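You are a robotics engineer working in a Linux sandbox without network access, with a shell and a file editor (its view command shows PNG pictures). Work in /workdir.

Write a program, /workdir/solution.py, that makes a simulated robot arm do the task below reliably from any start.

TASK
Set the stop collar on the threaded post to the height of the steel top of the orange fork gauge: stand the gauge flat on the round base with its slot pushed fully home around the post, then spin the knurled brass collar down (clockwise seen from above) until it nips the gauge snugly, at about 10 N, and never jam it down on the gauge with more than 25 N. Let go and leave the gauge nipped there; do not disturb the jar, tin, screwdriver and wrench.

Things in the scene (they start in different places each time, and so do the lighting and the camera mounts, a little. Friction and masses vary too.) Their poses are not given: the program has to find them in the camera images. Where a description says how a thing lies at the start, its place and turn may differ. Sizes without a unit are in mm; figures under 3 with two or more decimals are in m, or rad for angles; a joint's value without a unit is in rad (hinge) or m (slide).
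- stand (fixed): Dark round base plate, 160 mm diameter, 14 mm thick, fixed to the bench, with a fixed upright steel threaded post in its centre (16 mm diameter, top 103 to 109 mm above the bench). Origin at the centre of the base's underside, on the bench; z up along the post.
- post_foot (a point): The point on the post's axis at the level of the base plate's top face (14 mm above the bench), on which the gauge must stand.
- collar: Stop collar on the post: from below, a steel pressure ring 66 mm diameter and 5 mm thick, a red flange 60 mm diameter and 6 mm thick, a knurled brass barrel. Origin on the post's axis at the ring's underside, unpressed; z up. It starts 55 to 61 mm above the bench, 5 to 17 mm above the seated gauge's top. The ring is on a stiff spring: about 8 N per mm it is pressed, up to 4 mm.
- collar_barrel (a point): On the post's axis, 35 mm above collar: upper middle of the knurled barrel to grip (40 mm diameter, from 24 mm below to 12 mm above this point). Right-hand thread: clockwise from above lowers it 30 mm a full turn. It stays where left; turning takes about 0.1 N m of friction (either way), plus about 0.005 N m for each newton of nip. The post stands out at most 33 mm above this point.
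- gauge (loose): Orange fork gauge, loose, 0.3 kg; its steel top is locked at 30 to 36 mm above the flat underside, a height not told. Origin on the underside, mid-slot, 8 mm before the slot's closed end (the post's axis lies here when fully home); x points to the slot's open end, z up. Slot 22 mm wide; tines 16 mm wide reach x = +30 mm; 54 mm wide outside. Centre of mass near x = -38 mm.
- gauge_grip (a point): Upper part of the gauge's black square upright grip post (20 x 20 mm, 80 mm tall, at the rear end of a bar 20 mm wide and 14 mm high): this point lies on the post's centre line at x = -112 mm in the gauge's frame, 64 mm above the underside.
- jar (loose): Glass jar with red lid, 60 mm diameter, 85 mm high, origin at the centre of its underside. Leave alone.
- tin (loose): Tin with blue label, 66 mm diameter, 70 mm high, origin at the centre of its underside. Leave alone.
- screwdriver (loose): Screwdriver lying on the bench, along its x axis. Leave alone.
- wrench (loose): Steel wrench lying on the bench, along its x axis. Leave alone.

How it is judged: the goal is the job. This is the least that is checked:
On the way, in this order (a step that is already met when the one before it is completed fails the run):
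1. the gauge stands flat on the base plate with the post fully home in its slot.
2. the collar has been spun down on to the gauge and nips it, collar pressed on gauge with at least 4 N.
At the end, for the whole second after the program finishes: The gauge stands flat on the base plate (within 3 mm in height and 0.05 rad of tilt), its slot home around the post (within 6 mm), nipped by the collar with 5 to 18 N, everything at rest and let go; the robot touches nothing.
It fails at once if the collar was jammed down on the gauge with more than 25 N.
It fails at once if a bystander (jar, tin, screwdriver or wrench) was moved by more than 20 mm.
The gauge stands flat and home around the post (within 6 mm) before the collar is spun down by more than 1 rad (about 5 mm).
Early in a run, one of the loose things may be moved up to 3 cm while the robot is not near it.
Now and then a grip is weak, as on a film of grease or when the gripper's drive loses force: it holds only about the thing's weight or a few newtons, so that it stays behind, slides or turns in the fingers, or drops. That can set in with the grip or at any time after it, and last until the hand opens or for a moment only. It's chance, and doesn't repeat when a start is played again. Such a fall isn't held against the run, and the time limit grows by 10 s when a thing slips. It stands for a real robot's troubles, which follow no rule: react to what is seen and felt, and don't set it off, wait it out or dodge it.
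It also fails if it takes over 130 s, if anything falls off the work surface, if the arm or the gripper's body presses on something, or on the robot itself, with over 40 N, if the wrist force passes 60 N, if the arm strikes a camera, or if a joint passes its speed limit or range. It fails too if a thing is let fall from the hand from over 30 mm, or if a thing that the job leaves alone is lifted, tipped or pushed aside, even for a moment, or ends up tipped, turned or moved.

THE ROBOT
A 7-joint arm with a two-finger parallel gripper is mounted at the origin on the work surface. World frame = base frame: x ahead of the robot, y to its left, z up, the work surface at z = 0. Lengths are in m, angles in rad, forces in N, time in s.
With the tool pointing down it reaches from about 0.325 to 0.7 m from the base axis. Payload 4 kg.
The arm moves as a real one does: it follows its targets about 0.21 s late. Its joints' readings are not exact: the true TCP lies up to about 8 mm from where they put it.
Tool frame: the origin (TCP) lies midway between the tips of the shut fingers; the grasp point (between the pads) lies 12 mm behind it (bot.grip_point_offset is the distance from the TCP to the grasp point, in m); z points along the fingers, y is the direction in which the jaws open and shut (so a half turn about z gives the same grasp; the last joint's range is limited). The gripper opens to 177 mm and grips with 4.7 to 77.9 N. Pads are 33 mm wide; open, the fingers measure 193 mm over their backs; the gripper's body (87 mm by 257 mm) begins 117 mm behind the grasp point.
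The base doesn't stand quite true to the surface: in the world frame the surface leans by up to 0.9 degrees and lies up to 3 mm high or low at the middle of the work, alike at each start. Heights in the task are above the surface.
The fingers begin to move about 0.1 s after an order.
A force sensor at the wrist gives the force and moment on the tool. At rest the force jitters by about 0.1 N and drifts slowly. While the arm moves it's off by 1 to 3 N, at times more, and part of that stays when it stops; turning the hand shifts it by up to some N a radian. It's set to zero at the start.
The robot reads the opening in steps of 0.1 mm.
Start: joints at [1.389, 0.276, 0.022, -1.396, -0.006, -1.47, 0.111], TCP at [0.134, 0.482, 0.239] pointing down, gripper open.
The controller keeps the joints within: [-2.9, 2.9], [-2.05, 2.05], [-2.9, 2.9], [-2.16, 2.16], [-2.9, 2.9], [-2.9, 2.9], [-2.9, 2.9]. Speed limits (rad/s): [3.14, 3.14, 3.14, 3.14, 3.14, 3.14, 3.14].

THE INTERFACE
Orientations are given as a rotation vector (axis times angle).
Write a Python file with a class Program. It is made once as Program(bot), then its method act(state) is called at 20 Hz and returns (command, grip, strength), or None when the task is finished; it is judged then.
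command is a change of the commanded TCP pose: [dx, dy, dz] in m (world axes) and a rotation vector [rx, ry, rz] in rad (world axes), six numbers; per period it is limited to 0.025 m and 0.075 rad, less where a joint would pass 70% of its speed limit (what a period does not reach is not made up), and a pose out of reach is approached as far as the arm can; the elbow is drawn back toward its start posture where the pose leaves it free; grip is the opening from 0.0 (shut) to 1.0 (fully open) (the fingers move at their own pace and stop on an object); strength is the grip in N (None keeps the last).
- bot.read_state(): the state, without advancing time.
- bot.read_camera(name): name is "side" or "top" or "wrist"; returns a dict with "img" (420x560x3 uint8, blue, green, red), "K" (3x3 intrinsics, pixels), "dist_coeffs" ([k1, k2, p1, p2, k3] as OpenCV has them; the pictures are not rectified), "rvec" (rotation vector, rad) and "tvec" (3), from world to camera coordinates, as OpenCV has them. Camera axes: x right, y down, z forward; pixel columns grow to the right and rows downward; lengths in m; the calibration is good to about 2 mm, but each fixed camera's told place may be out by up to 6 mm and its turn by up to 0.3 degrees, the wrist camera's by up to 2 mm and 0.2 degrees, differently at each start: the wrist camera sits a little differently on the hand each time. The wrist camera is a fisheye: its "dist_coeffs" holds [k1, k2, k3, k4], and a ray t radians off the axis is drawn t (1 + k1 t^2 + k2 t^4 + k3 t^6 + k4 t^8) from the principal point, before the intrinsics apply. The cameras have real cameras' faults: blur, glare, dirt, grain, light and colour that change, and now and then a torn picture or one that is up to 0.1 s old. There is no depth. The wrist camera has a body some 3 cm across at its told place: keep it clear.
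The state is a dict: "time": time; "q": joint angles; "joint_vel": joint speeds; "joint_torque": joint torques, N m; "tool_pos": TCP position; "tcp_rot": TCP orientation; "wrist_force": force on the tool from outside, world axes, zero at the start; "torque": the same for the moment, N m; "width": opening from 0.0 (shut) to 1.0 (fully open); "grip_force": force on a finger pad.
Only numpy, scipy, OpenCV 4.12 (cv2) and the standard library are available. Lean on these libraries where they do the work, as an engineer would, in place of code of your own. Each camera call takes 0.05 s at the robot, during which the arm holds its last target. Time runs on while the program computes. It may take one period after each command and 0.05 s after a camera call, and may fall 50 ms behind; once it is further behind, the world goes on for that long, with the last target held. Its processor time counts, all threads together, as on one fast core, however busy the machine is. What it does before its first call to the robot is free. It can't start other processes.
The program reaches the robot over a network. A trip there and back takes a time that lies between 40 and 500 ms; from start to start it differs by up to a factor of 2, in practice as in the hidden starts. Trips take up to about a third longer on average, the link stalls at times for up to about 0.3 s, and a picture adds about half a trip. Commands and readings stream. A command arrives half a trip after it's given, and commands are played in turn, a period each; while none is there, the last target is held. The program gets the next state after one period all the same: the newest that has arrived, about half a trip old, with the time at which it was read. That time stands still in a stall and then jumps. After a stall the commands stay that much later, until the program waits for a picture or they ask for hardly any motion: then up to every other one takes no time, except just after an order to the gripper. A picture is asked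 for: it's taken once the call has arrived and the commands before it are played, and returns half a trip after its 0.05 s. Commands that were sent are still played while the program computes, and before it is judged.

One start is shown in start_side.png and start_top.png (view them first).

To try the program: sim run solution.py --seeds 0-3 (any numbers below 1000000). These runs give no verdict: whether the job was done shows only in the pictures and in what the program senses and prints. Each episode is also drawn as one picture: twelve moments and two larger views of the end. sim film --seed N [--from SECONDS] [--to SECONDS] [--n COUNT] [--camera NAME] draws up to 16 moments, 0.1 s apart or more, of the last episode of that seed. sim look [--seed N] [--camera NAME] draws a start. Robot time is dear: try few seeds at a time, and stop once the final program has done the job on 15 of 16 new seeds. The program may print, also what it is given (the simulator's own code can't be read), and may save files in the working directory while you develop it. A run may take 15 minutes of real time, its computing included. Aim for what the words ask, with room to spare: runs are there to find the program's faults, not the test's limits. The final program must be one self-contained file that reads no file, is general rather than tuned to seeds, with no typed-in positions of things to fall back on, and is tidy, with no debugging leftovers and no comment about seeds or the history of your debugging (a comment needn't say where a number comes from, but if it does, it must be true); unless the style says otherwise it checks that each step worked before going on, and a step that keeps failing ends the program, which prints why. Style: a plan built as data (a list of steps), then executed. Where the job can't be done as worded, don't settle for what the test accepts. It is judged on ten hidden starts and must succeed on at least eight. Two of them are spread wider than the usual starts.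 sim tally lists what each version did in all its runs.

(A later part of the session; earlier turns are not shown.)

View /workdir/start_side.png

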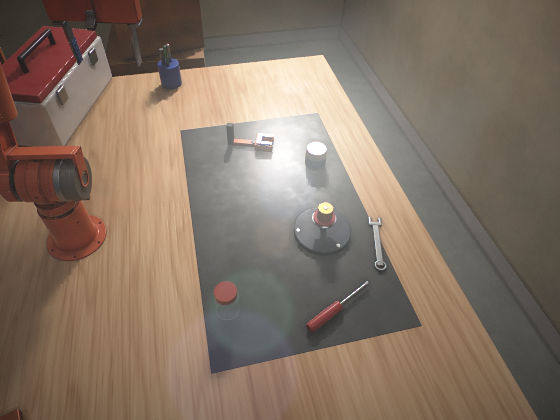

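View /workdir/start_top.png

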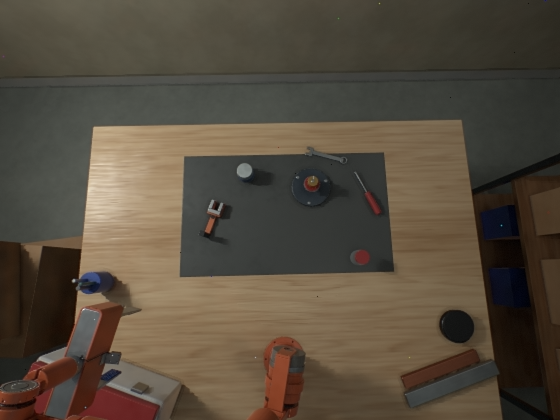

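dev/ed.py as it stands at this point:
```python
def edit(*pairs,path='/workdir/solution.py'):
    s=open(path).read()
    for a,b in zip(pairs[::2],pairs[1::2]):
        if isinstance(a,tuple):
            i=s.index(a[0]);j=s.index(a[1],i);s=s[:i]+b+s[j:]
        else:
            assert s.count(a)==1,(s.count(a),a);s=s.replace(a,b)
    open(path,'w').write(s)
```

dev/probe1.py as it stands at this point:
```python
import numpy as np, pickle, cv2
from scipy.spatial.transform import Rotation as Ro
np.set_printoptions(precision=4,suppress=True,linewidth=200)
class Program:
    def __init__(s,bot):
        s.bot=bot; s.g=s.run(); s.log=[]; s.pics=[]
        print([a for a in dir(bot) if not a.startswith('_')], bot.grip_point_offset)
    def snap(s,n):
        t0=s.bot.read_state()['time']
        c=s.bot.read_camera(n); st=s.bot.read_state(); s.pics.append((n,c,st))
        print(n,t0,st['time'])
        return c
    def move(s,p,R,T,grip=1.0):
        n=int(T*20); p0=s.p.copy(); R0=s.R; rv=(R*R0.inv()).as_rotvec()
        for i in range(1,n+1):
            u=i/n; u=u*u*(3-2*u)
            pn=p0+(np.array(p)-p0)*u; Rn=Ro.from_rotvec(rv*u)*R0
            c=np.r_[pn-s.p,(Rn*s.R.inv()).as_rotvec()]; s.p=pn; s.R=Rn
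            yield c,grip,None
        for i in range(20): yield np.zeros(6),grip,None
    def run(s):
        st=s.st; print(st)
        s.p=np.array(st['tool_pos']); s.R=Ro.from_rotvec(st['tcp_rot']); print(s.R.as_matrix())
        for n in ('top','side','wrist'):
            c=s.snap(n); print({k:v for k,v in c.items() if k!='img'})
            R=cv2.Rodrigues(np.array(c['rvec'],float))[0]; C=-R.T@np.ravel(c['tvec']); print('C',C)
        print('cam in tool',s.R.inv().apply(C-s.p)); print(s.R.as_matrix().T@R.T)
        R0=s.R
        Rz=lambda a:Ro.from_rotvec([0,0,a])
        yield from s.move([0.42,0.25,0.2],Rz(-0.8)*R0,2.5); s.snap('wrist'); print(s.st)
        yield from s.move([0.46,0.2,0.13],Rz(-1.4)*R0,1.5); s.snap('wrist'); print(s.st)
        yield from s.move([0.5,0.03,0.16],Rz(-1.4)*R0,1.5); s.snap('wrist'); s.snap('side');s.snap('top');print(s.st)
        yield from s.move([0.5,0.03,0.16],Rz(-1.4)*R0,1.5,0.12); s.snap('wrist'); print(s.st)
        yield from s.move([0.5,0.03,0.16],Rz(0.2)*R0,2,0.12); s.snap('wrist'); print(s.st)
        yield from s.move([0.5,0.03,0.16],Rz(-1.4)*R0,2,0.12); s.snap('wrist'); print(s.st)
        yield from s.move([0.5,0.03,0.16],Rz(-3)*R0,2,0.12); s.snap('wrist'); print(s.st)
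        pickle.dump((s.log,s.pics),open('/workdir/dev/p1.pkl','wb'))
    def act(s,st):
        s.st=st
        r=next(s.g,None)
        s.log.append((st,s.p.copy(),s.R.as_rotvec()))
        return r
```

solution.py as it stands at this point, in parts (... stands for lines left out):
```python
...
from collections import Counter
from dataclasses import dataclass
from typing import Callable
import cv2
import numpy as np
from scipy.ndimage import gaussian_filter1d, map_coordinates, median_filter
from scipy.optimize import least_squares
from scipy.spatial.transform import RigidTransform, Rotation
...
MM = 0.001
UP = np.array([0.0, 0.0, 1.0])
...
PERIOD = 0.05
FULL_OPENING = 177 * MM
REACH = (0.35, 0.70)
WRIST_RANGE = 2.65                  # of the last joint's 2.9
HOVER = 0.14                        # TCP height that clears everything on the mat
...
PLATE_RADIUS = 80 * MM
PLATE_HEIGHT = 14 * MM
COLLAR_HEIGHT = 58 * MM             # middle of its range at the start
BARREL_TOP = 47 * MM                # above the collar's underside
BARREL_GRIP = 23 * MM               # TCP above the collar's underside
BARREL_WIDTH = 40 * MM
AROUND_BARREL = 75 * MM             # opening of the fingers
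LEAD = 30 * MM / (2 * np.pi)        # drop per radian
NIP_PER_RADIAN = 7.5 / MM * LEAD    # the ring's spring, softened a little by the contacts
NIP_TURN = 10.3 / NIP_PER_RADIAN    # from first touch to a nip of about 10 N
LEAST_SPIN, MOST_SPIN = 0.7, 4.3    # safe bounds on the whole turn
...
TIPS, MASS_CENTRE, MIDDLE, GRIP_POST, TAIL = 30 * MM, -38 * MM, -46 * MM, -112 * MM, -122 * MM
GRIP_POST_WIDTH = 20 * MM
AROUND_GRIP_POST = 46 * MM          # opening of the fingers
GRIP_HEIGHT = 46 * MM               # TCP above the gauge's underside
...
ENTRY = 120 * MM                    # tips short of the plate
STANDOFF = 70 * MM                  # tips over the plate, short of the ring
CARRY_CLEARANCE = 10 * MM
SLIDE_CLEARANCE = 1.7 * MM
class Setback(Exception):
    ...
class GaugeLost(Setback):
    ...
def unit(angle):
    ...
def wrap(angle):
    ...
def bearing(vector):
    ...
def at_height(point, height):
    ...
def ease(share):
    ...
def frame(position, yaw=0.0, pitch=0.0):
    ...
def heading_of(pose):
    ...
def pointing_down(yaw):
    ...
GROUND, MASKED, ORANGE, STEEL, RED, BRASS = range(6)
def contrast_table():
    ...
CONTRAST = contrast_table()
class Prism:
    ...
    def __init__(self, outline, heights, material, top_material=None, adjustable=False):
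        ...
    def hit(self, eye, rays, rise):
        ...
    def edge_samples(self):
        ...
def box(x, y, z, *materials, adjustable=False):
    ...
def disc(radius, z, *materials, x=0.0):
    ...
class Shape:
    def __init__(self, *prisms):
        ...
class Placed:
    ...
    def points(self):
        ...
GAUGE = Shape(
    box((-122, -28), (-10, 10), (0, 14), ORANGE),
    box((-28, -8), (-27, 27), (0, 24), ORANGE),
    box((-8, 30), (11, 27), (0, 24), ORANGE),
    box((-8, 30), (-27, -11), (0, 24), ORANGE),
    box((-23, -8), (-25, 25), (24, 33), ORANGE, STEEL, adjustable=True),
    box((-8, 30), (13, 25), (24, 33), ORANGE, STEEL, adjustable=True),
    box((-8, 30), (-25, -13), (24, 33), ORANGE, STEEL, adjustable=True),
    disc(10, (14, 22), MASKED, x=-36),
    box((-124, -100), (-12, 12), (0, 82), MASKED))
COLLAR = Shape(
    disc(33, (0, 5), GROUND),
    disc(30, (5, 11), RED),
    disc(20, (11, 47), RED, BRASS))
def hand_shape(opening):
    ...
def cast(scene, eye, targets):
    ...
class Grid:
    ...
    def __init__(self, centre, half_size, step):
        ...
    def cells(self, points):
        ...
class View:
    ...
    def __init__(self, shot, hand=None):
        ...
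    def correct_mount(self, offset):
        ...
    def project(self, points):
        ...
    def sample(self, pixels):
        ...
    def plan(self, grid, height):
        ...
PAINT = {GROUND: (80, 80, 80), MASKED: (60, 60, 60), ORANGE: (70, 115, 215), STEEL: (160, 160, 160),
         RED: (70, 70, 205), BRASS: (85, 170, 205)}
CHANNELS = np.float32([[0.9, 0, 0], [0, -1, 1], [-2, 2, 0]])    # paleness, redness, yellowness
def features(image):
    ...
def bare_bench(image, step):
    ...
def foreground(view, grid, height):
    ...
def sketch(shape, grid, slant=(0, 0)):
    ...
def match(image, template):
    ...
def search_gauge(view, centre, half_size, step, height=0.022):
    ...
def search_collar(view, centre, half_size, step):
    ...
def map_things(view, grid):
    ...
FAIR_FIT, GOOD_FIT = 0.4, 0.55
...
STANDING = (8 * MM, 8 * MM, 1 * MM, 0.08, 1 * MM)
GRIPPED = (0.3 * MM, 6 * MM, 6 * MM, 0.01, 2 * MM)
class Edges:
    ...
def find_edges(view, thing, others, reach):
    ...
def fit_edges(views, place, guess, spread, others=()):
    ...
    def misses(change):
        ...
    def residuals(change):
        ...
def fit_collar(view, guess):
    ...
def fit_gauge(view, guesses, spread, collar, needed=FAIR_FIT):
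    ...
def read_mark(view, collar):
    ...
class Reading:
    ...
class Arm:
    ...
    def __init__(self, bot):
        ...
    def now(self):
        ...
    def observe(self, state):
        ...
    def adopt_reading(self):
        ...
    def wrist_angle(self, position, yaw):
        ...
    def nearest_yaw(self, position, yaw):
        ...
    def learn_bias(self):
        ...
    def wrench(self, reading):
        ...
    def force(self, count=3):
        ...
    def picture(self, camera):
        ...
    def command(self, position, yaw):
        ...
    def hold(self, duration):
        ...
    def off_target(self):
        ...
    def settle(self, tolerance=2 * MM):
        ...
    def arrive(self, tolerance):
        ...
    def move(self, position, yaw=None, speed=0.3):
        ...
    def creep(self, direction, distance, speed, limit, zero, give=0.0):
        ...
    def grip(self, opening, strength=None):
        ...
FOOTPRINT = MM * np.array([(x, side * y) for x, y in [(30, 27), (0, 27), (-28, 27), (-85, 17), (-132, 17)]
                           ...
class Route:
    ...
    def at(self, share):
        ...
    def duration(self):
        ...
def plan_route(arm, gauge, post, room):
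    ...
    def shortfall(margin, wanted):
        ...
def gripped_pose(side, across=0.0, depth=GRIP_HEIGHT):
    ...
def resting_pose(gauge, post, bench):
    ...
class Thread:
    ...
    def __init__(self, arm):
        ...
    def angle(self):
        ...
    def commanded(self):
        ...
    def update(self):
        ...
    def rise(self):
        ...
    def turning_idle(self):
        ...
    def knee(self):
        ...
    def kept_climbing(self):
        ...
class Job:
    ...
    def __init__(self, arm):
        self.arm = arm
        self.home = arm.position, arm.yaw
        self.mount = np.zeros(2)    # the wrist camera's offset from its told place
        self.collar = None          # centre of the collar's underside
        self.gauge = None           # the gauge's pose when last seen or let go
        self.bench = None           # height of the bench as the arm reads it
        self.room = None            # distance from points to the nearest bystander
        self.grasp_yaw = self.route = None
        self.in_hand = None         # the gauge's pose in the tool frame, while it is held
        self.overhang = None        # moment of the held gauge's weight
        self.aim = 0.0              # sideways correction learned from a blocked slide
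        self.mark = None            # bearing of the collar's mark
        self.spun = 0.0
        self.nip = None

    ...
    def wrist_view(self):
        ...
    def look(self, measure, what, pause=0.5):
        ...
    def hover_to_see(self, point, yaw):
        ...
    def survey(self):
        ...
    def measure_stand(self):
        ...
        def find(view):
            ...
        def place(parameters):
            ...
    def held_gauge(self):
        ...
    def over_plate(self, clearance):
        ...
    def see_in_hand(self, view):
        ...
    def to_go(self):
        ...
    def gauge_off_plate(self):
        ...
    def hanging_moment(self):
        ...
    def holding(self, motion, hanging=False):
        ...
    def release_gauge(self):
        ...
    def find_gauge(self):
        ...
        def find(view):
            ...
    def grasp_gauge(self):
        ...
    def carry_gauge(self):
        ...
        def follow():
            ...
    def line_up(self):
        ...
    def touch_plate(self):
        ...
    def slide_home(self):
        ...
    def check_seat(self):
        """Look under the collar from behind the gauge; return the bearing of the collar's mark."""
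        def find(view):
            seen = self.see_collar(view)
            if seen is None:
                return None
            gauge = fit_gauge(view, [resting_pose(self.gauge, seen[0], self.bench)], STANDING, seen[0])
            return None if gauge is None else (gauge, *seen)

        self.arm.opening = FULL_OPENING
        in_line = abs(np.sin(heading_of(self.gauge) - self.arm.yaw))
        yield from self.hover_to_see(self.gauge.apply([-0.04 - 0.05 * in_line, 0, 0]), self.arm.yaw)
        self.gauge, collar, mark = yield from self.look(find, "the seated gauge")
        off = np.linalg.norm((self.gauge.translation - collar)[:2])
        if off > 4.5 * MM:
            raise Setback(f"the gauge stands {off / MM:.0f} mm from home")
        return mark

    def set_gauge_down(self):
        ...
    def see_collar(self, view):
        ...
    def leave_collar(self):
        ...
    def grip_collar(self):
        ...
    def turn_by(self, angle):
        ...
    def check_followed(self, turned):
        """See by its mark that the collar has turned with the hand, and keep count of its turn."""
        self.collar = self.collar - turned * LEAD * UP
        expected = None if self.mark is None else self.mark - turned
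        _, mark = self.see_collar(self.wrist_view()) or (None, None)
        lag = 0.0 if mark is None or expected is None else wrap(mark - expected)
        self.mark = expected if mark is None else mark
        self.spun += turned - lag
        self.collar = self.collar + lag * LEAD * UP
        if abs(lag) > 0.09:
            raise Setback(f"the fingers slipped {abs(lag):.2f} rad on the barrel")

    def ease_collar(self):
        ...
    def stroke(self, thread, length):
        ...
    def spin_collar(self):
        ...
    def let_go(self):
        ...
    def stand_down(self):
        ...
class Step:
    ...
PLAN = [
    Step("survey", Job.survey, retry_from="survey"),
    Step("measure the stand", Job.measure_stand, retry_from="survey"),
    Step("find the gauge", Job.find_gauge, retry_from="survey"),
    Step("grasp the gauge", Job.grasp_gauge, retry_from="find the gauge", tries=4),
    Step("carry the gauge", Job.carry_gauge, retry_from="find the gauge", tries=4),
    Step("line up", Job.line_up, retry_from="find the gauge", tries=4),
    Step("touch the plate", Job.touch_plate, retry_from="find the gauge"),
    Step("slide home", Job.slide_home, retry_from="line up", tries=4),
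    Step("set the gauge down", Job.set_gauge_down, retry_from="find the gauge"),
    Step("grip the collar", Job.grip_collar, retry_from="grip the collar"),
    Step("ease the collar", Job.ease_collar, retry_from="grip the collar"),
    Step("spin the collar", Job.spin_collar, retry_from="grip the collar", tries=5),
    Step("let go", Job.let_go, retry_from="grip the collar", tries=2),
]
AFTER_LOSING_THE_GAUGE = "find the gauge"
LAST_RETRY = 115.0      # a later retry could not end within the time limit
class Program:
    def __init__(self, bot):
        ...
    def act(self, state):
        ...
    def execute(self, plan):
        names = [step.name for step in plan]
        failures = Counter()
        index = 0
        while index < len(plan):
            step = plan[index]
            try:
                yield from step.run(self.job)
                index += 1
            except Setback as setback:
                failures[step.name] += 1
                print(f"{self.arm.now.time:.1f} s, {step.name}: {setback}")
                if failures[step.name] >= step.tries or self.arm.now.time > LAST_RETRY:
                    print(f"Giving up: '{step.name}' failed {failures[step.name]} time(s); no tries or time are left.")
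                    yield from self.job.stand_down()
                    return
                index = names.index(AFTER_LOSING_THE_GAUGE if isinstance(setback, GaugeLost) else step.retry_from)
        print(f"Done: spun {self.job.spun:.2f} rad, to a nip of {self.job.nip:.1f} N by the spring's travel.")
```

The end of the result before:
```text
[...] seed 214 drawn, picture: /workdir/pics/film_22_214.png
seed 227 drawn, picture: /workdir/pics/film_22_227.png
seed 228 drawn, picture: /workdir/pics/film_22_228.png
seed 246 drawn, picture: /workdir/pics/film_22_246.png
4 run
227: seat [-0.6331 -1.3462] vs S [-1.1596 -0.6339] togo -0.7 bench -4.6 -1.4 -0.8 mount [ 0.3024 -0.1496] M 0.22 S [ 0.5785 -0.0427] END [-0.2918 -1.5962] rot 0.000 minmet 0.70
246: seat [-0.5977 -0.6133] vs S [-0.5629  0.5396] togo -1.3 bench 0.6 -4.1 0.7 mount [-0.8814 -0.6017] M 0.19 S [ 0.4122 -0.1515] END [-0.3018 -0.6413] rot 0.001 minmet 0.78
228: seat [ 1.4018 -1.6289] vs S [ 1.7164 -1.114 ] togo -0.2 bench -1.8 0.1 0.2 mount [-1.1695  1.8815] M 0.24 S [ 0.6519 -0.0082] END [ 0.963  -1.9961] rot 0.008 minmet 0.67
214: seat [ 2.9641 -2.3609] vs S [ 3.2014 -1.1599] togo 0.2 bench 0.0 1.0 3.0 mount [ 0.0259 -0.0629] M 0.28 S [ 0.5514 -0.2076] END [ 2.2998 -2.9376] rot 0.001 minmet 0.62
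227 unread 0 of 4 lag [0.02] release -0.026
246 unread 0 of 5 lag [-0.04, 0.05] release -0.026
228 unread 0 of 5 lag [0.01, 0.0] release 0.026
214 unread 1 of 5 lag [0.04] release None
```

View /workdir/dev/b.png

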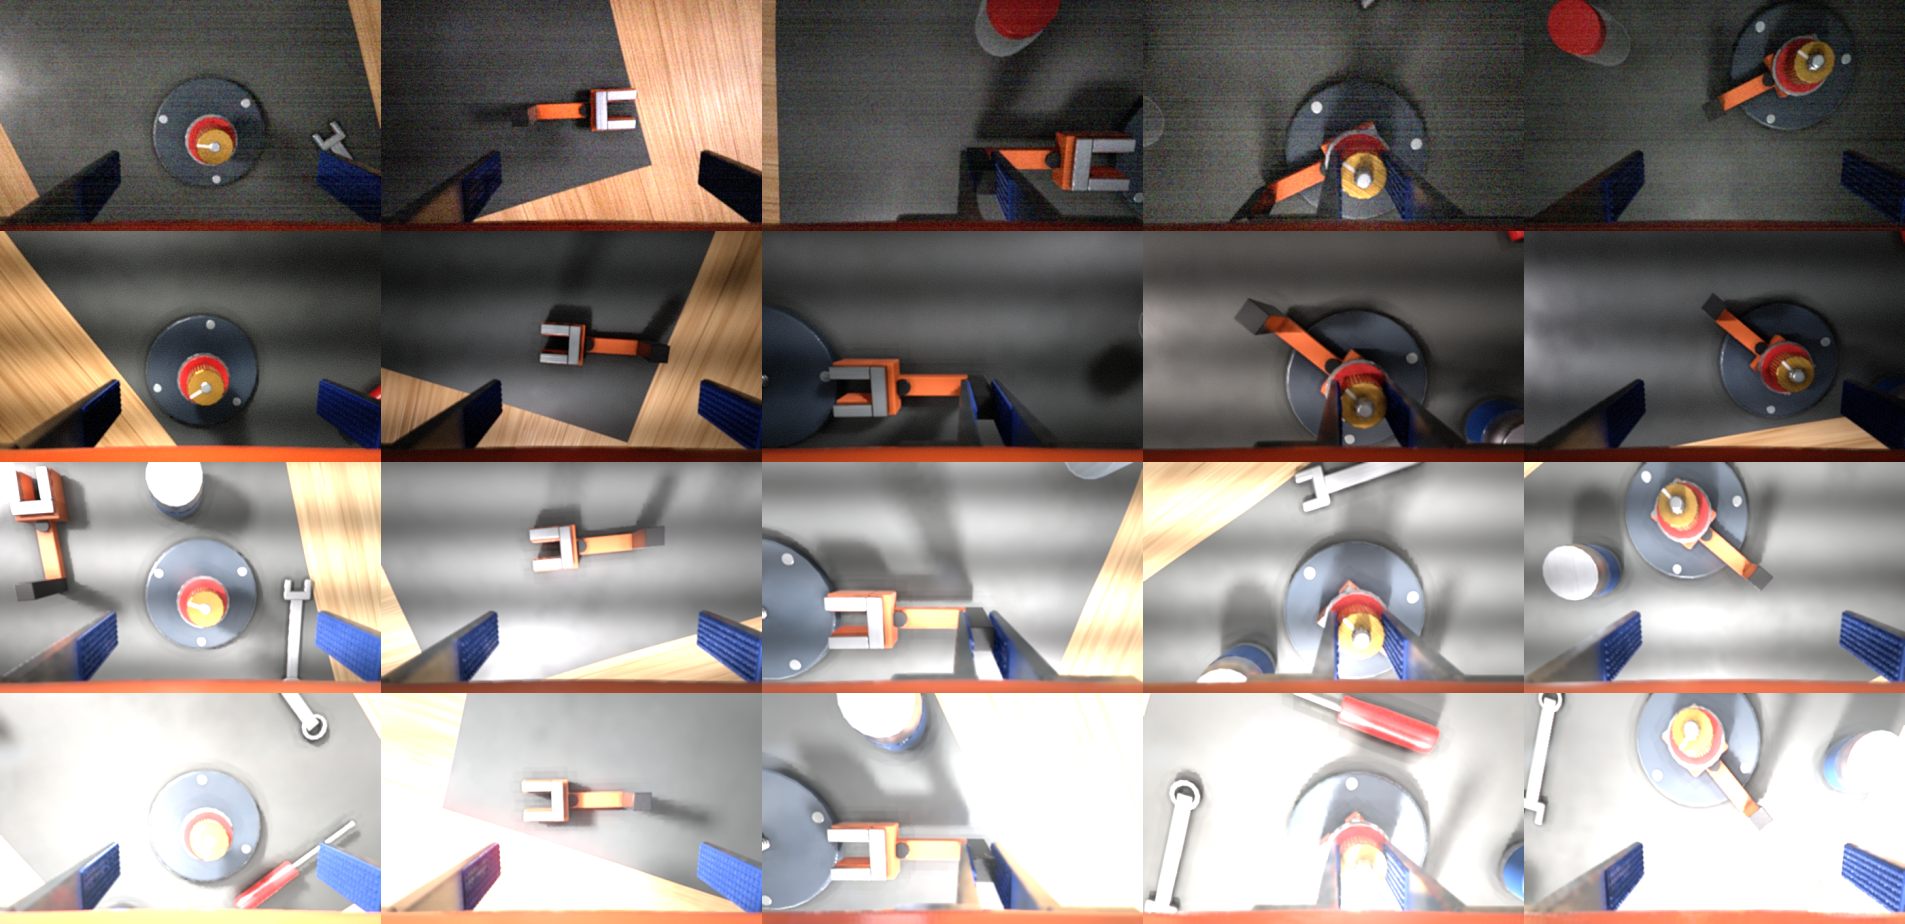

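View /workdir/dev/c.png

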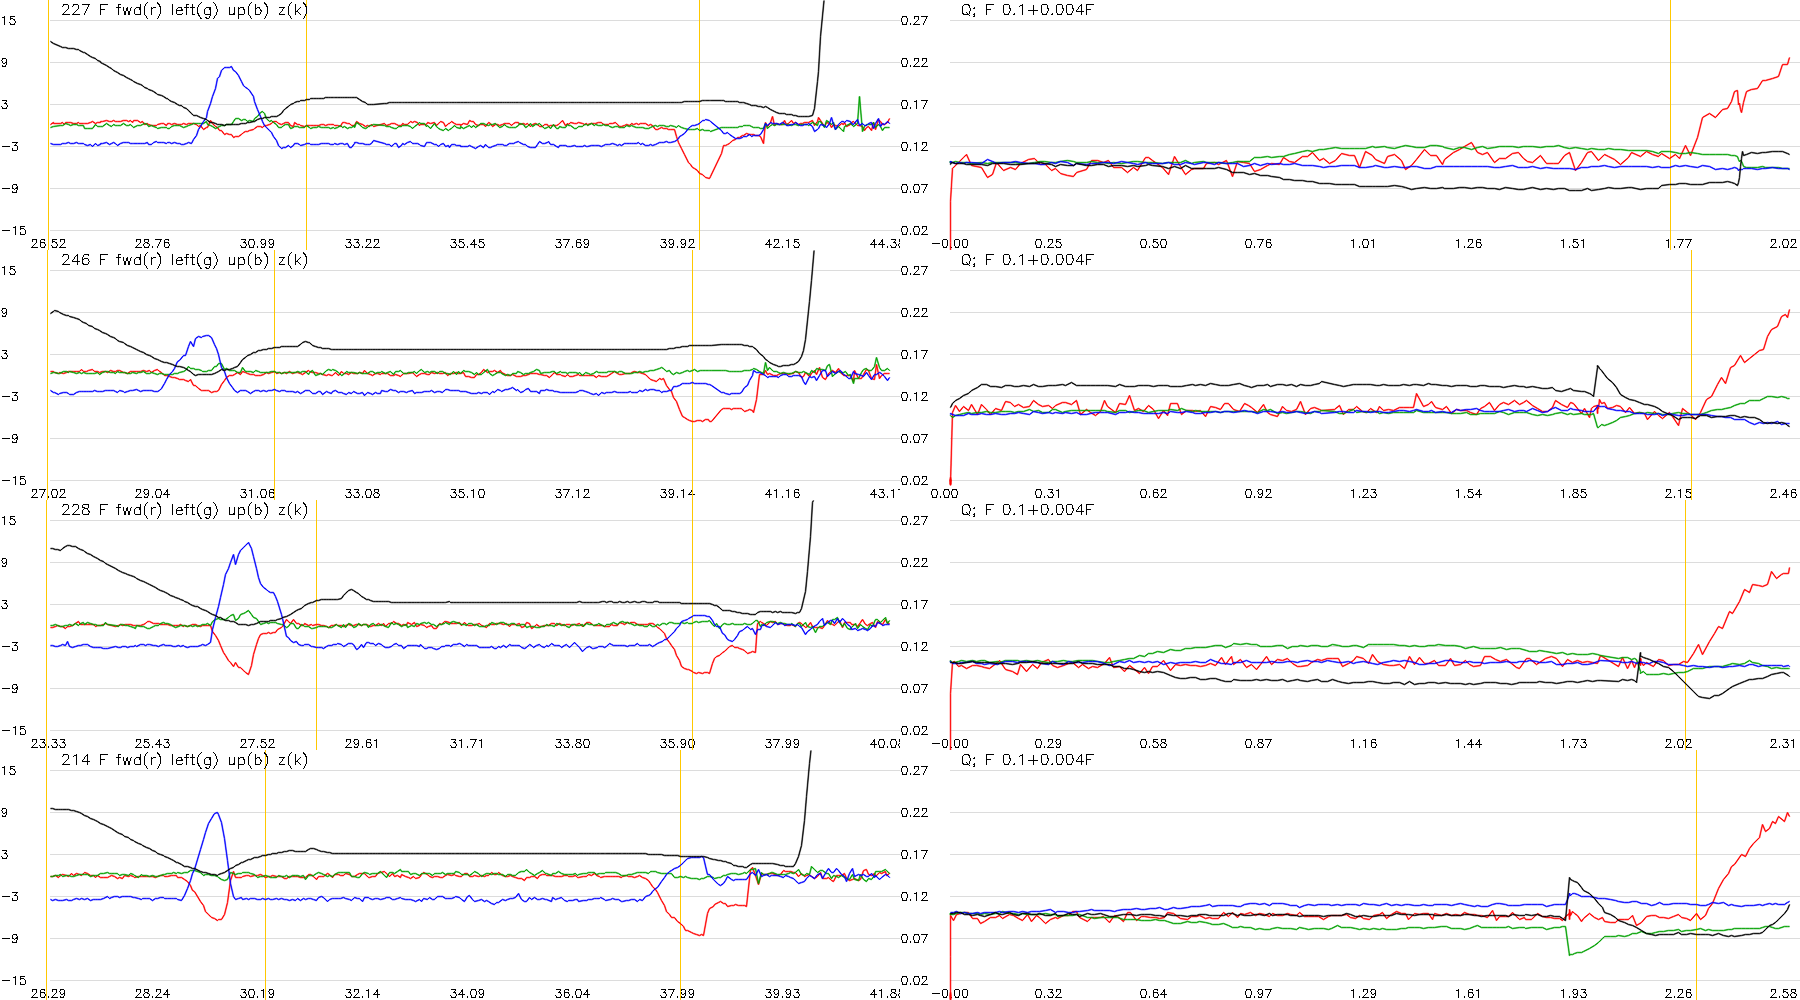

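```bash
cd /workdir; python3 - <<'E'
import sys;sys.path.insert(0,'/workdir/dev')
from ed import edit
edit('''        off = np.linalg.norm((self.gauge.translation - collar)[:2])
        if off > 4.5 * MM:
            raise Setback(f"the gauge stands {off / MM:.0f} mm from home")
''','''        off = self.gauge.inv().apply(collar)[:2]
        self.off_home = np.linalg.norm(off)
        if np.abs(off).max() > 4.5 * MM:
            raise Setback(f"the gauge stands {self.off_home / MM:.0f} mm from home")
''',
'        self.spun = 0.0\n        self.nip = None\n','        self.spun = 0.0             # the collar\'s clockwise turn so far\n        self.off_home = None        # the seated gauge\'s distance from home, as seen\n        self.nip = None\n',
'abs(lag) > 0.09','abs(lag) > 0.1',
'''        print(f"Done: spun {self.job.spun:.2f} rad, to a nip of {self.job.nip:.1f} N by the spring's travel.")''',
'''        print(f"Done: gauge seen {self.job.off_home / MM:.1f} mm from home; collar spun {self.job.spun:.2f} rad, "
              f"to a nip of {self.job.nip:.1f} N by the spring's travel.")''')
E
sed -n '395,2000p' solution.py; awk 'length>120{print FILENAME": "FNR}' solution.py; python3 -m pyflakes solution.py 2>&1 | head
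```

```text

    pixels = pixels[index]
    along = view.project(points[index] + MM * tangents[index]) - pixels
    along /= np.linalg.norm(along, axis=1, keepdims=True)
    normals = along[:, ::-1] * (1, -1)
    normals *= np.sign(((view.project(points[index] + across[index]) - pixels) * normals).sum(1))[:, None]
    steps = np.arange(-reach - 2, reach + 2.1, 0.25)
    probes = pixels + steps[:, None, None] * normals
    colours = np.mean([view.sample(probes + shift * along) for shift in (-1.2, 0, 1.2)], axis=0)
    slopes = 4 * gaussian_filter1d((colours * contrast[index]).sum(2), 2.5, axis=0, order=1)
    nearest_strong = (slopes * np.exp(-0.5 * (steps[:, None] / reach) ** 2))[8:-8].argmax(0) + 8
    around = np.abs(np.arange(len(steps))[:, None] - nearest_strong) <= 3
    peak = np.where(around, slopes, -np.inf).argmax(0)
    weights = np.clip((slopes[peak, np.arange(len(index))] - 2) / 8, 0, 1) * (np.abs(steps[peak]) <= reach)
    return Edges(index, pixels + steps[peak, None] * normals, normals, weights)


def fit_edges(views, place, guess, spread, others=()):
    """Fit the parameters of place() so that the shape's edges meet those in the pictures.

    `spread` is each parameter's standard deviation about its guess. Returns the parameters
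    and the share of the edges that were met in the worst picture.
    """
    guess, spread = np.asarray(guess, float), np.asarray(spread, float)

    def misses(change):
        points = place(guess + spread * change).points()
        return [((view.project(points[e.index]) - e.found) * e.normals).sum(1) for view, e in zip(views, edges)]

    def residuals(change):
        # Far misses are capped as outliers; neighbouring samples share their errors, so each counts little.
        cap = reach / 2
        return np.concatenate([0.3 * e.weights * cap * np.arctan(miss / cap)
                               for miss, e in zip(misses(change), edges)] + [change])

    change = np.zeros(len(guess))
    for reach in (10, 6, 3, 2):
        thing = place(guess + spread * change)
        edges = [find_edges(view, thing, others, reach) for view in views]
        if any(e is None for e in edges):
            return guess, 0.0
        change = least_squares(residuals, change, ftol=1e-3, max_nfev=10).x
    met = min(np.mean((np.abs(miss) < 1.3) & (e.weights > 0.25)) for miss, e in zip(misses(change), edges))
    return guess + spread * change, met


def fit_collar(view, guess):
    """The centre of the collar's underside, or None."""
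    centre, met = fit_edges([view], lambda p: Placed(COLLAR, frame(p)), guess, (0.006, 0.006, 0.003))
    return centre if met > FAIR_FIT else None


def fit_gauge(view, guesses, spread, collar, needed=FAIR_FIT):
    """The gauge's pose from the guess that fits best (earlier ones are preferred), or None."""
    best = None
    for guess in guesses:
        change, met = fit_edges([view], lambda p: Placed(GAUGE, guess * frame(p[:3], p[3]), p[4]),
                                np.zeros(5), spread, [Placed(COLLAR, frame(collar))])
        if met > needed:
            best, needed = guess * frame(change[:3], change[3]), met + 0.03
    return best


def read_mark(view, collar):
    """The bearing of the white mark on top of the barrel, or None."""
    angles = np.linspace(-np.pi, np.pi, 240, endpoint=False)
    points = collar + BARREL_TOP * UP + np.linspace(11 * MM, 17 * MM, 5)[:, None, None] * unit(angles)
    paleness = view.sample(view.project(points).reshape(5, -1, 2)).min(2).mean(0)
    ridge = gaussian_filter1d(paleness - median_filter(paleness, 61, mode="wrap"), 4, mode="wrap")
    angle = angles[ridge.argmax()]
    rival = ridge[np.abs(wrap(angles - angle)) > 0.5].max()
    return angle if ridge.max() > max(8, 2 * rival) else None


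# ---------------------------------------------------------------- the arm


@dataclass
class Reading:
    time: float
    position: np.ndarray
    rotation: Rotation
    yaw: float
    wrench: np.ndarray
    opening: float
    grip_force: float


class Arm:
    """Keeps the commanded pose and the readings. Motions are generators of commands."""

    def __init__(self, bot):
        self.bot = bot
        self.readings = []
        self.bias = np.zeros((3, 6))
        self.hand_in_camera = None
        self.opening, self.strength = FULL_OPENING, None
        state = bot.read_state()
        self.observe(state)
        self.adopt_reading()
        self.wrist_offset = state["q"][-1] - bearing(self.position) + self.yaw

    @property
    def now(self):
        return self.readings[-1]

    def observe(self, state):
        if self.readings and state["time"] <= self.now.time:
            return
        rotation = Rotation.from_rotvec(state["tcp_rot"])
        yaw = bearing(rotation.apply([1, 0, 0]))
        if self.readings:
            yaw = self.now.yaw + wrap(yaw - self.now.yaw)
        self.readings.append(Reading(
            state["time"], np.array(state["tool_pos"]), rotation, yaw,
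            np.r_[state["wrist_force"], state["torque"]], state["width"] * FULL_OPENING, state["grip_force"]))

    def adopt_reading(self):
        """Take the pose at which the arm has come to rest as the commanded one."""
        self.position, self.rotation, self.yaw = self.now.position, self.now.rotation, self.now.yaw

    def wrist_angle(self, position, yaw):
        """The last joint's angle at a pose with the tool pointing down."""
        return bearing(position) - yaw + self.wrist_offset

    def nearest_yaw(self, position, yaw):
        """The given yaw, give or take whole turns, that puts the last joint nearest its middle."""
        angle = self.wrist_angle(position, yaw)
        return yaw + angle - wrap(angle)

    def learn_bias(self):
        """Fit how the force sensor's zero moves with the hand's yaw, from the free motion so far."""
        yaws = np.array([reading.yaw for reading in self.readings])
        terms = np.c_[np.ones(len(yaws)), np.cos(yaws), np.sin(yaws)]
        self.bias = np.linalg.lstsq(terms, [reading.wrench for reading in self.readings], rcond=None)[0]

    def wrench(self, reading):
        return reading.wrench - np.array([1, np.cos(reading.yaw), np.sin(reading.yaw)]) @ self.bias

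    def force(self, count=3):
        return np.mean([self.wrench(reading)[:3] for reading in self.readings[-count:]], axis=0)

    def picture(self, camera):
        """A view. The first from the wrist must be taken at rest: it ties the camera's pose to the hand's."""
        shot = self.bot.read_camera(camera)
        self.observe(self.bot.read_state())
        if camera != "wrist":
            return View(shot)
        to_camera = RigidTransform.from_components(np.ravel(shot["tvec"]), Rotation.from_rotvec(np.ravel(shot["rvec"])))
        if self.hand_in_camera is None:
            self.hand_in_camera = to_camera * RigidTransform.from_components(self.now.position, self.now.rotation)
        return View(shot, Placed(hand_shape(self.now.opening), to_camera.inv() * self.hand_in_camera))

    def command(self, position, yaw):
        rotation = pointing_down(yaw)
        change = np.r_[position - self.position, (rotation * self.rotation.inv()).as_rotvec()]
        self.position, self.rotation, self.yaw = position, rotation, yaw
        return change, self.opening / FULL_OPENING, self.strength

    def hold(self, duration):
        for _ in range(round(duration / PERIOD)):
            yield self.command(self.position, self.yaw)

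    def off_target(self):
        return np.linalg.norm(np.r_[self.now.position - self.position, 0.1 * (self.now.yaw - self.yaw)])

    def settle(self, tolerance=2 * MM):
        """Hold until the readings show that the arm has come to rest on its target, for 2 s at most."""
        for tick in range(round(2.0 / PERIOD)):
            still = np.ptp([reading.position for reading in self.readings[-4:]], axis=0).max() < tolerance / 5
            if still and self.off_target() < tolerance and tick >= 6:
                return
            yield self.command(self.position, self.yaw)

    def arrive(self, tolerance):
        """Settle in free air, and make up for any part of the commands that the arm has dropped."""
        yield from self.settle(tolerance)
        if self.off_target() > 2 * MM:
            target = self.position, self.yaw
            self.adopt_reading()
            yield from self.move(*target)
            yield from self.settle(tolerance)

    def move(self, position, yaw=None, speed=0.3):
        """An eased straight move whose peak speed is at most `speed`."""
        start, start_yaw = self.position, self.yaw
        turn = 0.0 if yaw is None else yaw - start_yaw
        distance = np.linalg.norm(position - start)
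        duration = max(1.5 * distance / speed, 1.5 * abs(turn) / 1.3, np.sqrt(6 * distance / 0.6), 0.3)
        for share in ease(np.linspace(0, 1, int(duration / PERIOD) + 2)[1:]):
            yield self.command(start + share * (position - start), start_yaw + share * turn)

    def creep(self, direction, distance, speed, limit, zero, give=0.0):
        """Advance until the force, counted from `zero`, opposes by `limit`; return whether it did.

        The command never runs far ahead of the readings, so a stalled link cannot drive the tool
        into what it has met. With `give` (m/s per N) the tool yields to forces from the side.
        """
        start = self.position
        for _ in range(round((2 * distance / speed + 3) / PERIOD)):
            force = self.force() - zero
            if -force @ direction > limit:
                return True
            if (self.position - start) @ direction >= distance:
                return False
            lead = (self.position - self.now.position) @ direction
            aside = force - (force @ direction) * direction
            aside -= np.clip(aside, -1.0, 1.0)
            velocity = speed * direction * (lead < 0.7 * speed + 2.5 * MM) + give * np.clip(aside, -5, 5)
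            yield self.command(self.position + velocity * PERIOD, self.yaw)
        return False

    def grip(self, opening, strength=None):
        """Order the fingers and wait until they have moved and stopped."""
        self.opening, self.strength = opening, strength or self.strength
        before = self.now.opening
        for _ in range(round(2.5 / PERIOD)):
            yield self.command(self.position, self.yaw)
            stopped = np.ptp([reading.opening for reading in self.readings[-3:]]) < 0.4 * MM
            if stopped and abs(self.now.opening - before) > 3 * MM:
                return


# ---------------------------------------------------------------- carrying the gauge

# Points around the gauge and the fingers on it, in the gauge's frame.
FOOTPRINT = MM * np.array([(x, side * y) for x, y in [(30, 27), (0, 27), (-28, 27), (-85, 17), (-132, 17)]
                           for side in (-1, 1)])


@dataclass
class Route:
    """A curve for the gauge's middle, and a turn that is made over a part of it."""
    start: np.ndarray
    via: np.ndarray
    end: np.ndarray
    heading: float
    turn: np.ndarray
    turn_from: np.ndarray
    turn_span: np.ndarray

    def at(self, share):
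        """The gauge's origin and heading after a share of the time."""
        way = ease(share)[..., None]
        middle = (1 - way) ** 2 * self.start + 2 * way * (1 - way) * self.via + way ** 2 * self.end
        heading = self.heading + self.turn * ease((share - self.turn_from) / self.turn_span)
        return middle - MIDDLE * unit(heading), heading

    def duration(self):
        length = np.linalg.norm(self.via - self.start, axis=-1) + np.linalg.norm(self.end - self.via, axis=-1)
        return 1.5 * np.maximum(np.maximum(length / 0.2, np.abs(self.turn) / self.turn_span / 1.1), 1.0)


def plan_route(arm, gauge, post, room):
    """The hand's yaw for the grasp, and the best low route from there to the edge of the plate.

    The jaws close along the gauge's length, so that its overhanging weight cannot twist it in
    the fingers. `room` gives the distance from any point to the nearest bystander.
    """
    heading, start, post = heading_of(gauge), at_height(gauge.apply([MIDDLE, 0, 0]), 0), at_height(post, 0)
    bends, turn_parts = (-0.16, -0.06, 0, 0.06, 0.16), np.array([(0, 1), (0.35, 0.65), (0, 0.65), (0.3, 0.4)])
    options = np.meshgrid(np.arange(-4.5, 4.6, 0.15), bends, bends, range(len(turn_parts)))
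    turn, bend_x, bend_y, part = (option.reshape(-1, 1) for option in options)
    end = post + (MIDDLE - ENTRY) * unit(heading + turn)
    via = (start + end) / 2 + np.stack([bend_x, bend_y, 0 * bend_x], -1)
    routes = Route(start, via, end, heading, turn, turn_parts[part, 0], turn_parts[part, 1])

    origins, headings = routes.at(np.linspace(0, 1, 18))
    carried = origins.shape[1]
    way_in = post - np.array([0.08, 0.04, 0])[:, None] * unit(heading + turn)
    origins, headings = np.hstack([origins, way_in]), np.hstack([headings] + [heading + turn] * 3)
    outline = (origins[..., None, :2] + FOOTPRINT[:, :1] * unit(headings)[..., None, :2]
               + FOOTPRINT[:, 1:] * unit(headings + np.pi / 2)[..., None, :2])
    hands = origins + GRIP_POST * unit(headings)
    radius = np.linalg.norm(hands, axis=-1)

    def shortfall(margin, wanted):
        return np.maximum(np.minimum(wanted, margin[:, :1]) - margin, 0).max(1)

    clearance = room(outline).min(-1)
    off_plate = np.linalg.norm(outline[:, :carried] - post[:2], axis=-1).min(-1) - PLATE_RADIUS
    cost = (routes.duration()[:, 0] + 300 * shortfall(clearance, 0.055) + 1000 * shortfall(clearance, 0.025)
            + 100 * np.maximum(0.055 - clearance, 0).mean(1) + 500 * shortfall(off_plate, 0.01)
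            + 2000 * shortfall(np.minimum(radius - REACH[0], REACH[1] - radius), 0.01))

    choices = []
    for side in (-1, 1):
        yaw = arm.nearest_yaw(hands[0, 0], heading + side * np.pi / 2)
        wrist = arm.wrist_angle(hands, yaw + headings - heading)
        total = cost + abs(yaw - arm.yaw) + 0.5 * wrist[:, -1] + 1000 * np.maximum(np.abs(wrist).max(1) - WRIST_RANGE, 0)
        choices.append((total.min(), yaw, total.argmin()))
    _, yaw, i = min(choices)
    return yaw, Route(start, via[i, 0], end[i, 0], heading, turn[i, 0], *turn_parts[part[i, 0]])


def gripped_pose(side, across=0.0, depth=GRIP_HEIGHT):
    """The gauge's pose in the tool frame, its fork toward the tool's +y or -y side."""
    return frame((across, -side * GRIP_POST, depth), side * np.pi / 2) * RigidTransform.from_rotation(pointing_down(0))


def resting_pose(gauge, post, bench):
    """How a gauge at this place stands: on the bench, on the plate, or leaning on the plate's rim."""
    ahead, aside, _ = gauge.inv().apply(post)
    chord = PLATE_RADIUS ** 2 - max(abs(aside) - 0.02, 0) ** 2
    rim = ahead - np.sqrt(chord) if chord > 0 and ahead > MASS_CENTRE else np.inf
    if rim > TIPS:
        height, pitch = 0.0, 0.0
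    elif rim < MASS_CENTRE:
        height, pitch = PLATE_HEIGHT, 0.0
    else:
        pitch = -np.arctan(PLATE_HEIGHT / (rim - TAIL))
< truncated lines 312-536 >
...elf.arm
        yield from self.stand_down()
        arm.opening = FULL_OPENING
        yaw, _ = plan_route(arm, self.gauge, self.collar, self.room)
        middle = self.gauge.apply([MIDDLE, 0, 0])
        yield from self.hover_to_see(middle, yaw)

        def find(view):
            rough, _ = search_gauge(view, middle, 0.1, 0.0025)
            guesses = [resting_pose(guess, self.collar, self.bench) for guess in (rough, self.gauge)]
            return fit_gauge(view, guesses, STANDING, self.collar, GOOD_FIT)

        self.gauge = yield from self.look(find, "the gauge")
        if self.route is None:
            arm.learn_bias()
        self.grasp_yaw, self.route = plan_route(arm, self.gauge, self.collar, self.room)

    def grasp_gauge(self):
        arm = self.arm
        grip_point = self.gauge.apply([GRIP_POST, 0, GRIP_HEIGHT + 0.012]) - 0.012 * UP
        under_ring = np.linalg.norm((self.collar - self.gauge.translation)[:2]) < STANDOFF
        arm.opening = AROUND_GRIP_POST
        yield from arm.move(at_height(grip_point, HOVER - 0.015), self.grasp_yaw)
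        yield from arm.move(grip_point, speed=0.1)
        yield from arm.hold(0.3)
        yield from arm.grip(0.0, 20.0)
        self.in_hand = gripped_pose(np.sign(np.sin(arm.yaw - heading_of(self.gauge))))
        if abs(arm.now.opening - GRIP_POST_WIDTH) > 8 * MM:
            raise GaugeLost("the fingers missed the grip post")

        arm.strength = 65.0
        if self.gauge_off_plate():
            self.in_hand = yield from self.look(self.see_in_hand, "the gauge in the hand", pause=0.05)
            self.bench = arm.now.position[2] - self.in_hand.translation[2]
        height = self.over_plate(SLIDE_CLEARANCE if under_ring else CARRY_CLEARANCE)
        yield from arm.move(at_height(arm.position, height), speed=0.05)
        yield from arm.settle()
        self.overhang = self.hanging_moment()
        if self.overhang < 0.1 and not under_ring:
            raise GaugeLost("the gauge did not come up with the hand")

    def carry_gauge(self):
        """Carry the gauge low, so that it lands upright if it slips, unless it already faces the post."""
        ahead, aside, _ = self.gauge.inv().apply(self.collar)
        if -0.01 < ahead < ENTRY + 0.01 and abs(aside) < 0.015:
            return
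        arm, route = self.arm, self.route
        height = arm.position[2]

        def follow():
            for share in np.linspace(0, 1, int(route.duration() / PERIOD) + 2)[1:]:
                origin, heading = route.at(share)
                if np.linalg.norm(arm.force(4)[:2]) > 8:
                    raise Setback("the gauge ran into something")
                yield arm.command(at_height(origin + GRIP_POST * unit(heading), height),
                                  self.grasp_yaw + heading - route.heading)

        yield from self.holding(follow(), hanging=True)

    def line_up(self):
        """See how the gauge sits in the hand, and aim its slot at the post from the standoff."""
        arm = self.arm
        origin, heading = self.held_gauge()
        short = STANDOFF - (self.collar - origin) @ unit(heading)
        if short > 0:
            yield from self.holding(arm.move(arm.position - short * unit(heading), speed=0.05))
        self.in_hand = yield from self.holding(self.look(self.see_in_hand, "the gauge in the hand"))
        self.overhang = self.hanging_moment()
        if self.in_hand.translation[2] > GRIP_HEIGHT + 12 * MM or self.overhang < 0.1:
            raise GaugeLost("the gauge has slid down in the fingers")

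        origin, heading = self.held_gauge()
        shift = self.collar - STANDOFF * unit(heading) + self.aim * unit(heading + np.pi / 2) - origin
        height = max(arm.position[2], self.over_plate(CARRY_CLEARANCE))
        if height > arm.position[2] + 3 * MM:
            yield from self.holding(arm.move(at_height(arm.position, height)))
        yield from self.holding(arm.move(at_height(arm.position + shift, height), speed=0.1))
        yield from self.holding(arm.arrive(2 * MM))

    def touch_plate(self):
        """Feel for the plate with the tines, then lift them just clear of it."""
        arm = self.arm
        if self.hanging_moment() < 0.6 * self.overhang:
            raise GaugeLost("the gauge no longer hangs free")
        zero = arm.force(6)
        if not (yield from self.holding(arm.creep(-UP, 24 * MM, 0.004, 1.5, zero))):
            raise GaugeLost("the gauge met no plate")
        self.bench += arm.now.position[2] + 0.3 * MM - self.over_plate(0)
        yield from self.holding(arm.move(at_height(arm.position, self.over_plate(SLIDE_CLEARANCE))))
        yield from self.holding(arm.hold(0.8))
        for _ in range(16):
            if arm.now.position[2] > self.over_plate(0.5 * MM) and abs(arm.force(4)[2] - zero[2]) < 0.8:
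                break
            yield from self.holding(arm.move(arm.position + 0.25 * MM * UP))
        else:
            raise GaugeLost("the gauge did not lift off the plate again")
        yield from self.holding(arm.move(at_height(arm.position, self.over_plate(SLIDE_CLEARANCE))))

    def slide_home(self):
        arm = self.arm
        _, heading = self.held_gauge()
        forward, left, zero = unit(heading), unit(heading + np.pi / 2), arm.force(4)
        met = yield from self.holding(arm.creep(forward, self.to_go() - 6 * MM, 0.013, 4.0, zero, 0.3 * MM))
        if not met:
            met = yield from self.holding(arm.creep(forward, 15 * MM, 0.004, 3.0, zero, 0.3 * MM))
        short, push_aside = self.to_go(), (arm.force() - zero) @ left
        yield from arm.move(arm.position - ((arm.position - arm.now.position) @ forward) * forward)
        if not met:
            raise GaugeLost("the end of the slot was not felt")
        if short > 4 * MM:
            self.aim += 2.5 * MM * np.clip(push_aside, -1, 1)
            raise Setback(f"the gauge was blocked {short / MM:.0f} mm short of home")

    def check_seat(self):
        """Look under the collar from behind the gauge; return the bearing of the collar's mark."""
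        def find(view):
            seen = self.see_collar(view)
            if seen is None:
                return None
            gauge = fit_gauge(view, [resting_pose(self.gauge, seen[0], self.bench)], STANDING, seen[0])
            return None if gauge is None else (gauge, *seen)

        self.arm.opening = FULL_OPENING
        in_line = abs(np.sin(heading_of(self.gauge) - self.arm.yaw))
        yield from self.hover_to_see(self.gauge.apply([-0.04 - 0.05 * in_line, 0, 0]), self.arm.yaw)
        self.gauge, collar, mark = yield from self.look(find, "the seated gauge")
        off = self.gauge.inv().apply(collar)[:2]
        self.off_home = np.linalg.norm(off)
        if np.abs(off).max() > 4.5 * MM:
            raise Setback(f"the gauge stands {self.off_home / MM:.0f} mm from home")
        return mark

    def set_gauge_down(self):
        yield from self.release_gauge()
        yield from self.check_seat()

    # The collar

    def see_collar(self, view):
        """The collar's centre and its mark's bearing (None if that cannot be read), or None."""
        centre = fit_collar(view, self.collar)
        return None if centre is None else (centre, read_mark(view, centre))

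    def leave_collar(self):
        yield from self.arm.grip(AROUND_BARREL)
        yield from self.arm.move(at_height(self.arm.position, HOVER - 0.005))

    def grip_collar(self):
        """Wind the wrist back far enough for the rest of the spin, and take hold of the barrel."""
        arm = self.arm
        yield from self.stand_down()
        arm.opening = AROUND_BARREL
        wrist = arm.wrist_angle(self.collar, arm.yaw)
        yaw = arm.yaw + max(wrist - (WRIST_RANGE - MOST_SPIN + self.spun), 0)
        yield from arm.move(at_height(self.collar, HOVER - 0.005), yaw)
        self.collar, self.mark = yield from self.look(self.see_collar, "the collar")
        yield from arm.move(self.collar + BARREL_GRIP * UP, speed=0.1)
        for attempt in range(3):
            if attempt:
                yield from arm.grip(AROUND_BARREL)
            yield from arm.hold(0.6)
            yield from arm.arrive(MM)
            yield from arm.grip(0.0, 35.0)
            if abs(arm.now.opening - BARREL_WIDTH) < 3 * MM and arm.off_target() < 2 * MM + attempt * MM:
                return
        raise Setback("the fingers do not shut squarely on the barrel")

    def turn_by(self, angle):
        """One period of clockwise screw motion, yielding a little to side and axial loads."""
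        arm = self.arm
        force, tolerated = arm.force(6), np.array([3, 3, 16])
        load = np.clip(force - np.clip(force, -tolerated, tolerated), -10, 10)
        return arm.command(arm.position - angle * LEAD * UP + 0.08 * MM * load * PERIOD, arm.yaw - angle)

    def check_followed(self, turned):
        """See by its mark that the collar has turned with the hand, and keep count of its turn."""
        self.collar = self.collar - turned * LEAD * UP
        expected = None if self.mark is None else self.mark - turned
        _, mark = self.see_collar(self.wrist_view()) or (None, None)
        lag = 0.0 if mark is None or expected is None else wrap(mark - expected)
        self.mark = expected if mark is None else mark
        self.spun += turned - lag
        self.collar = self.collar + lag * LEAD * UP
        if abs(lag) > 0.1:
            raise Setback(f"the fingers slipped {abs(lag):.2f} rad on the barrel")

    def ease_collar(self):
        """On a second try the ring may already touch the gauge: lift it clear, to feel the touch anew."""
        if self.spun > LEAST_SPIN:
            for angle in np.diff(0.6 * ease(np.linspace(0, 1, 28))):
                yield self.turn_by(-angle)
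            yield from self.arm.hold(0.4)
            self.check_followed(-0.6)

    def stroke(self, thread, length):
        """Turn by `length`, or to the nip once the knee is felt, or until the fingers slip; come to rest.

        The command never leads the readings by so much that a late knee could be overrun.
        """
        start, idle = thread.commanded(), 0.0
        goal = start + length
        while idle < 2.5:
            thread.update()
            turned = thread.angle() - start
            rise = thread.rise() if self.spun + turned > LEAST_SPIN else 0.0
            if thread.alarm is None and rise > 0.04:
                thread.alarm = thread.angle()
            if thread.alarm is not None:
                goal = thread.knee() + NIP_TURN
            elif turned > 0.2 and thread.turning_idle():
                goal = thread.commanded()
            left, lead = goal - thread.commanded(), thread.commanded() - thread.angle()
            if left < 0.005 and lead < 0.015:
                return
            step = np.clip(min(left, (0.2 if rise < 0.02 else 0.14) - lead), 0, 0.28 * PERIOD)
            idle = idle + PERIOD if step < 0.001 else 0.0
            yield self.turn_by(step)
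        raise Setback("the hand does not follow the turn")

    def spin_collar(self):
        arm = self.arm
        thread = Thread(arm)
        while thread.alarm is None:
            length = min(1.9, WRIST_RANGE - arm.wrist_angle(arm.position, arm.yaw))
            if length < 0.1 or self.spun > MOST_SPIN + 0.5:
                raise Setback("the collar has not met the gauge")
            before = thread.angle()
            yield from self.stroke(thread, length)
            self.check_followed(thread.angle() - before)
        if not thread.kept_climbing():
            raise Setback("the torque did not build up as a nip does")
        self.nip = (thread.angle() - thread.knee()) * NIP_PER_RADIAN
        if self.nip > 14:
            raise Setback(f"the nip came out at {self.nip:.0f} N")

    def let_go(self):
        """Leave the collar, and check that it and the gauge stayed where they were set."""
        yield from self.leave_collar()
        mark = yield from self.check_seat()
        if mark is not None and self.mark is not None and abs(wrap(mark - self.mark)) > 0.13:
            raise Setback("the collar turned as it was let go")

    def stand_down(self):
        """Leave the hand empty and clear of everything."""
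        if self.in_hand is not None:
            yield from self.release_gauge()
        elif self.arm.position[2] < HOVER - 0.02:
            yield from self.leave_collar()


# ---------------------------------------------------------------- the plan


@dataclass(frozen=True)
class Step:
    name: str
    run: Callable
    retry_from: str
    tries: int = 3


PLAN = [
    Step("survey", Job.survey, retry_from="survey"),
    Step("measure the stand", Job.measure_stand, retry_from="survey"),
    Step("find the gauge", Job.find_gauge, retry_from="survey"),
    Step("grasp the gauge", Job.grasp_gauge, retry_from="find the gauge", tries=4),
    Step("carry the gauge", Job.carry_gauge, retry_from="find the gauge", tries=4),
    Step("line up", Job.line_up, retry_from="find the gauge", tries=4),
    Step("touch the plate", Job.touch_plate, retry_from="find the gauge"),
    Step("slide home", Job.slide_home, retry_from="line up", tries=4),
    Step("set the gauge down", Job.set_gauge_down, retry_from="find the gauge"),
    Step("grip the collar", Job.grip_collar, retry_from="grip the collar"),
    Step("ease the collar", Job.ease_collar, retry_from="grip the collar"),
    Step("spin the collar", Job.spin_collar, retry_from="grip the collar", tries=5),
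    Step("let go", Job.let_go, retry_from="grip the collar", tries=2),
]
AFTER_LOSING_THE_GAUGE = "find the gauge"
LAST_RETRY = 115.0      # a later retry could not end within the time limit


class Program:
    def __init__(self, bot):
        self.arm = Arm(bot)
        self.job = Job(self.arm)
        self.commands = self.execute(PLAN)

    def act(self, state):
        self.arm.observe(state)
        return next(self.commands, None)

    def execute(self, plan):
        names = [step.name for step in plan]
        failures = Counter()
        index = 0
        while index < len(plan):
            step = plan[index]
            try:
                yield from step.run(self.job)
                index += 1
            except Setback as setback:
                failures[step.name] += 1
                print(f"{self.arm.now.time:.1f} s, {step.name}: {setback}")
                if failures[step.name] >= step.tries or self.arm.now.time > LAST_RETRY:
                    print(f"Giving up: '{step.name}' failed {failures[step.name]} time(s); no tries or time are left.")
                    yield from self.job.stand_down()
                    return
                index = names.index(AFTER_LOSING_THE_GAUGE if isinstance(setback, GaugeLost) else step.retry_from)
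        print(f"Done: gauge seen {self.job.off_home / MM:.1f} mm from home; collar spun {self.job.spun:.2f} rad, "
              f"to a nip of {self.job.nip:.1f} N by the spring's travel.")
solution.py: 684
```

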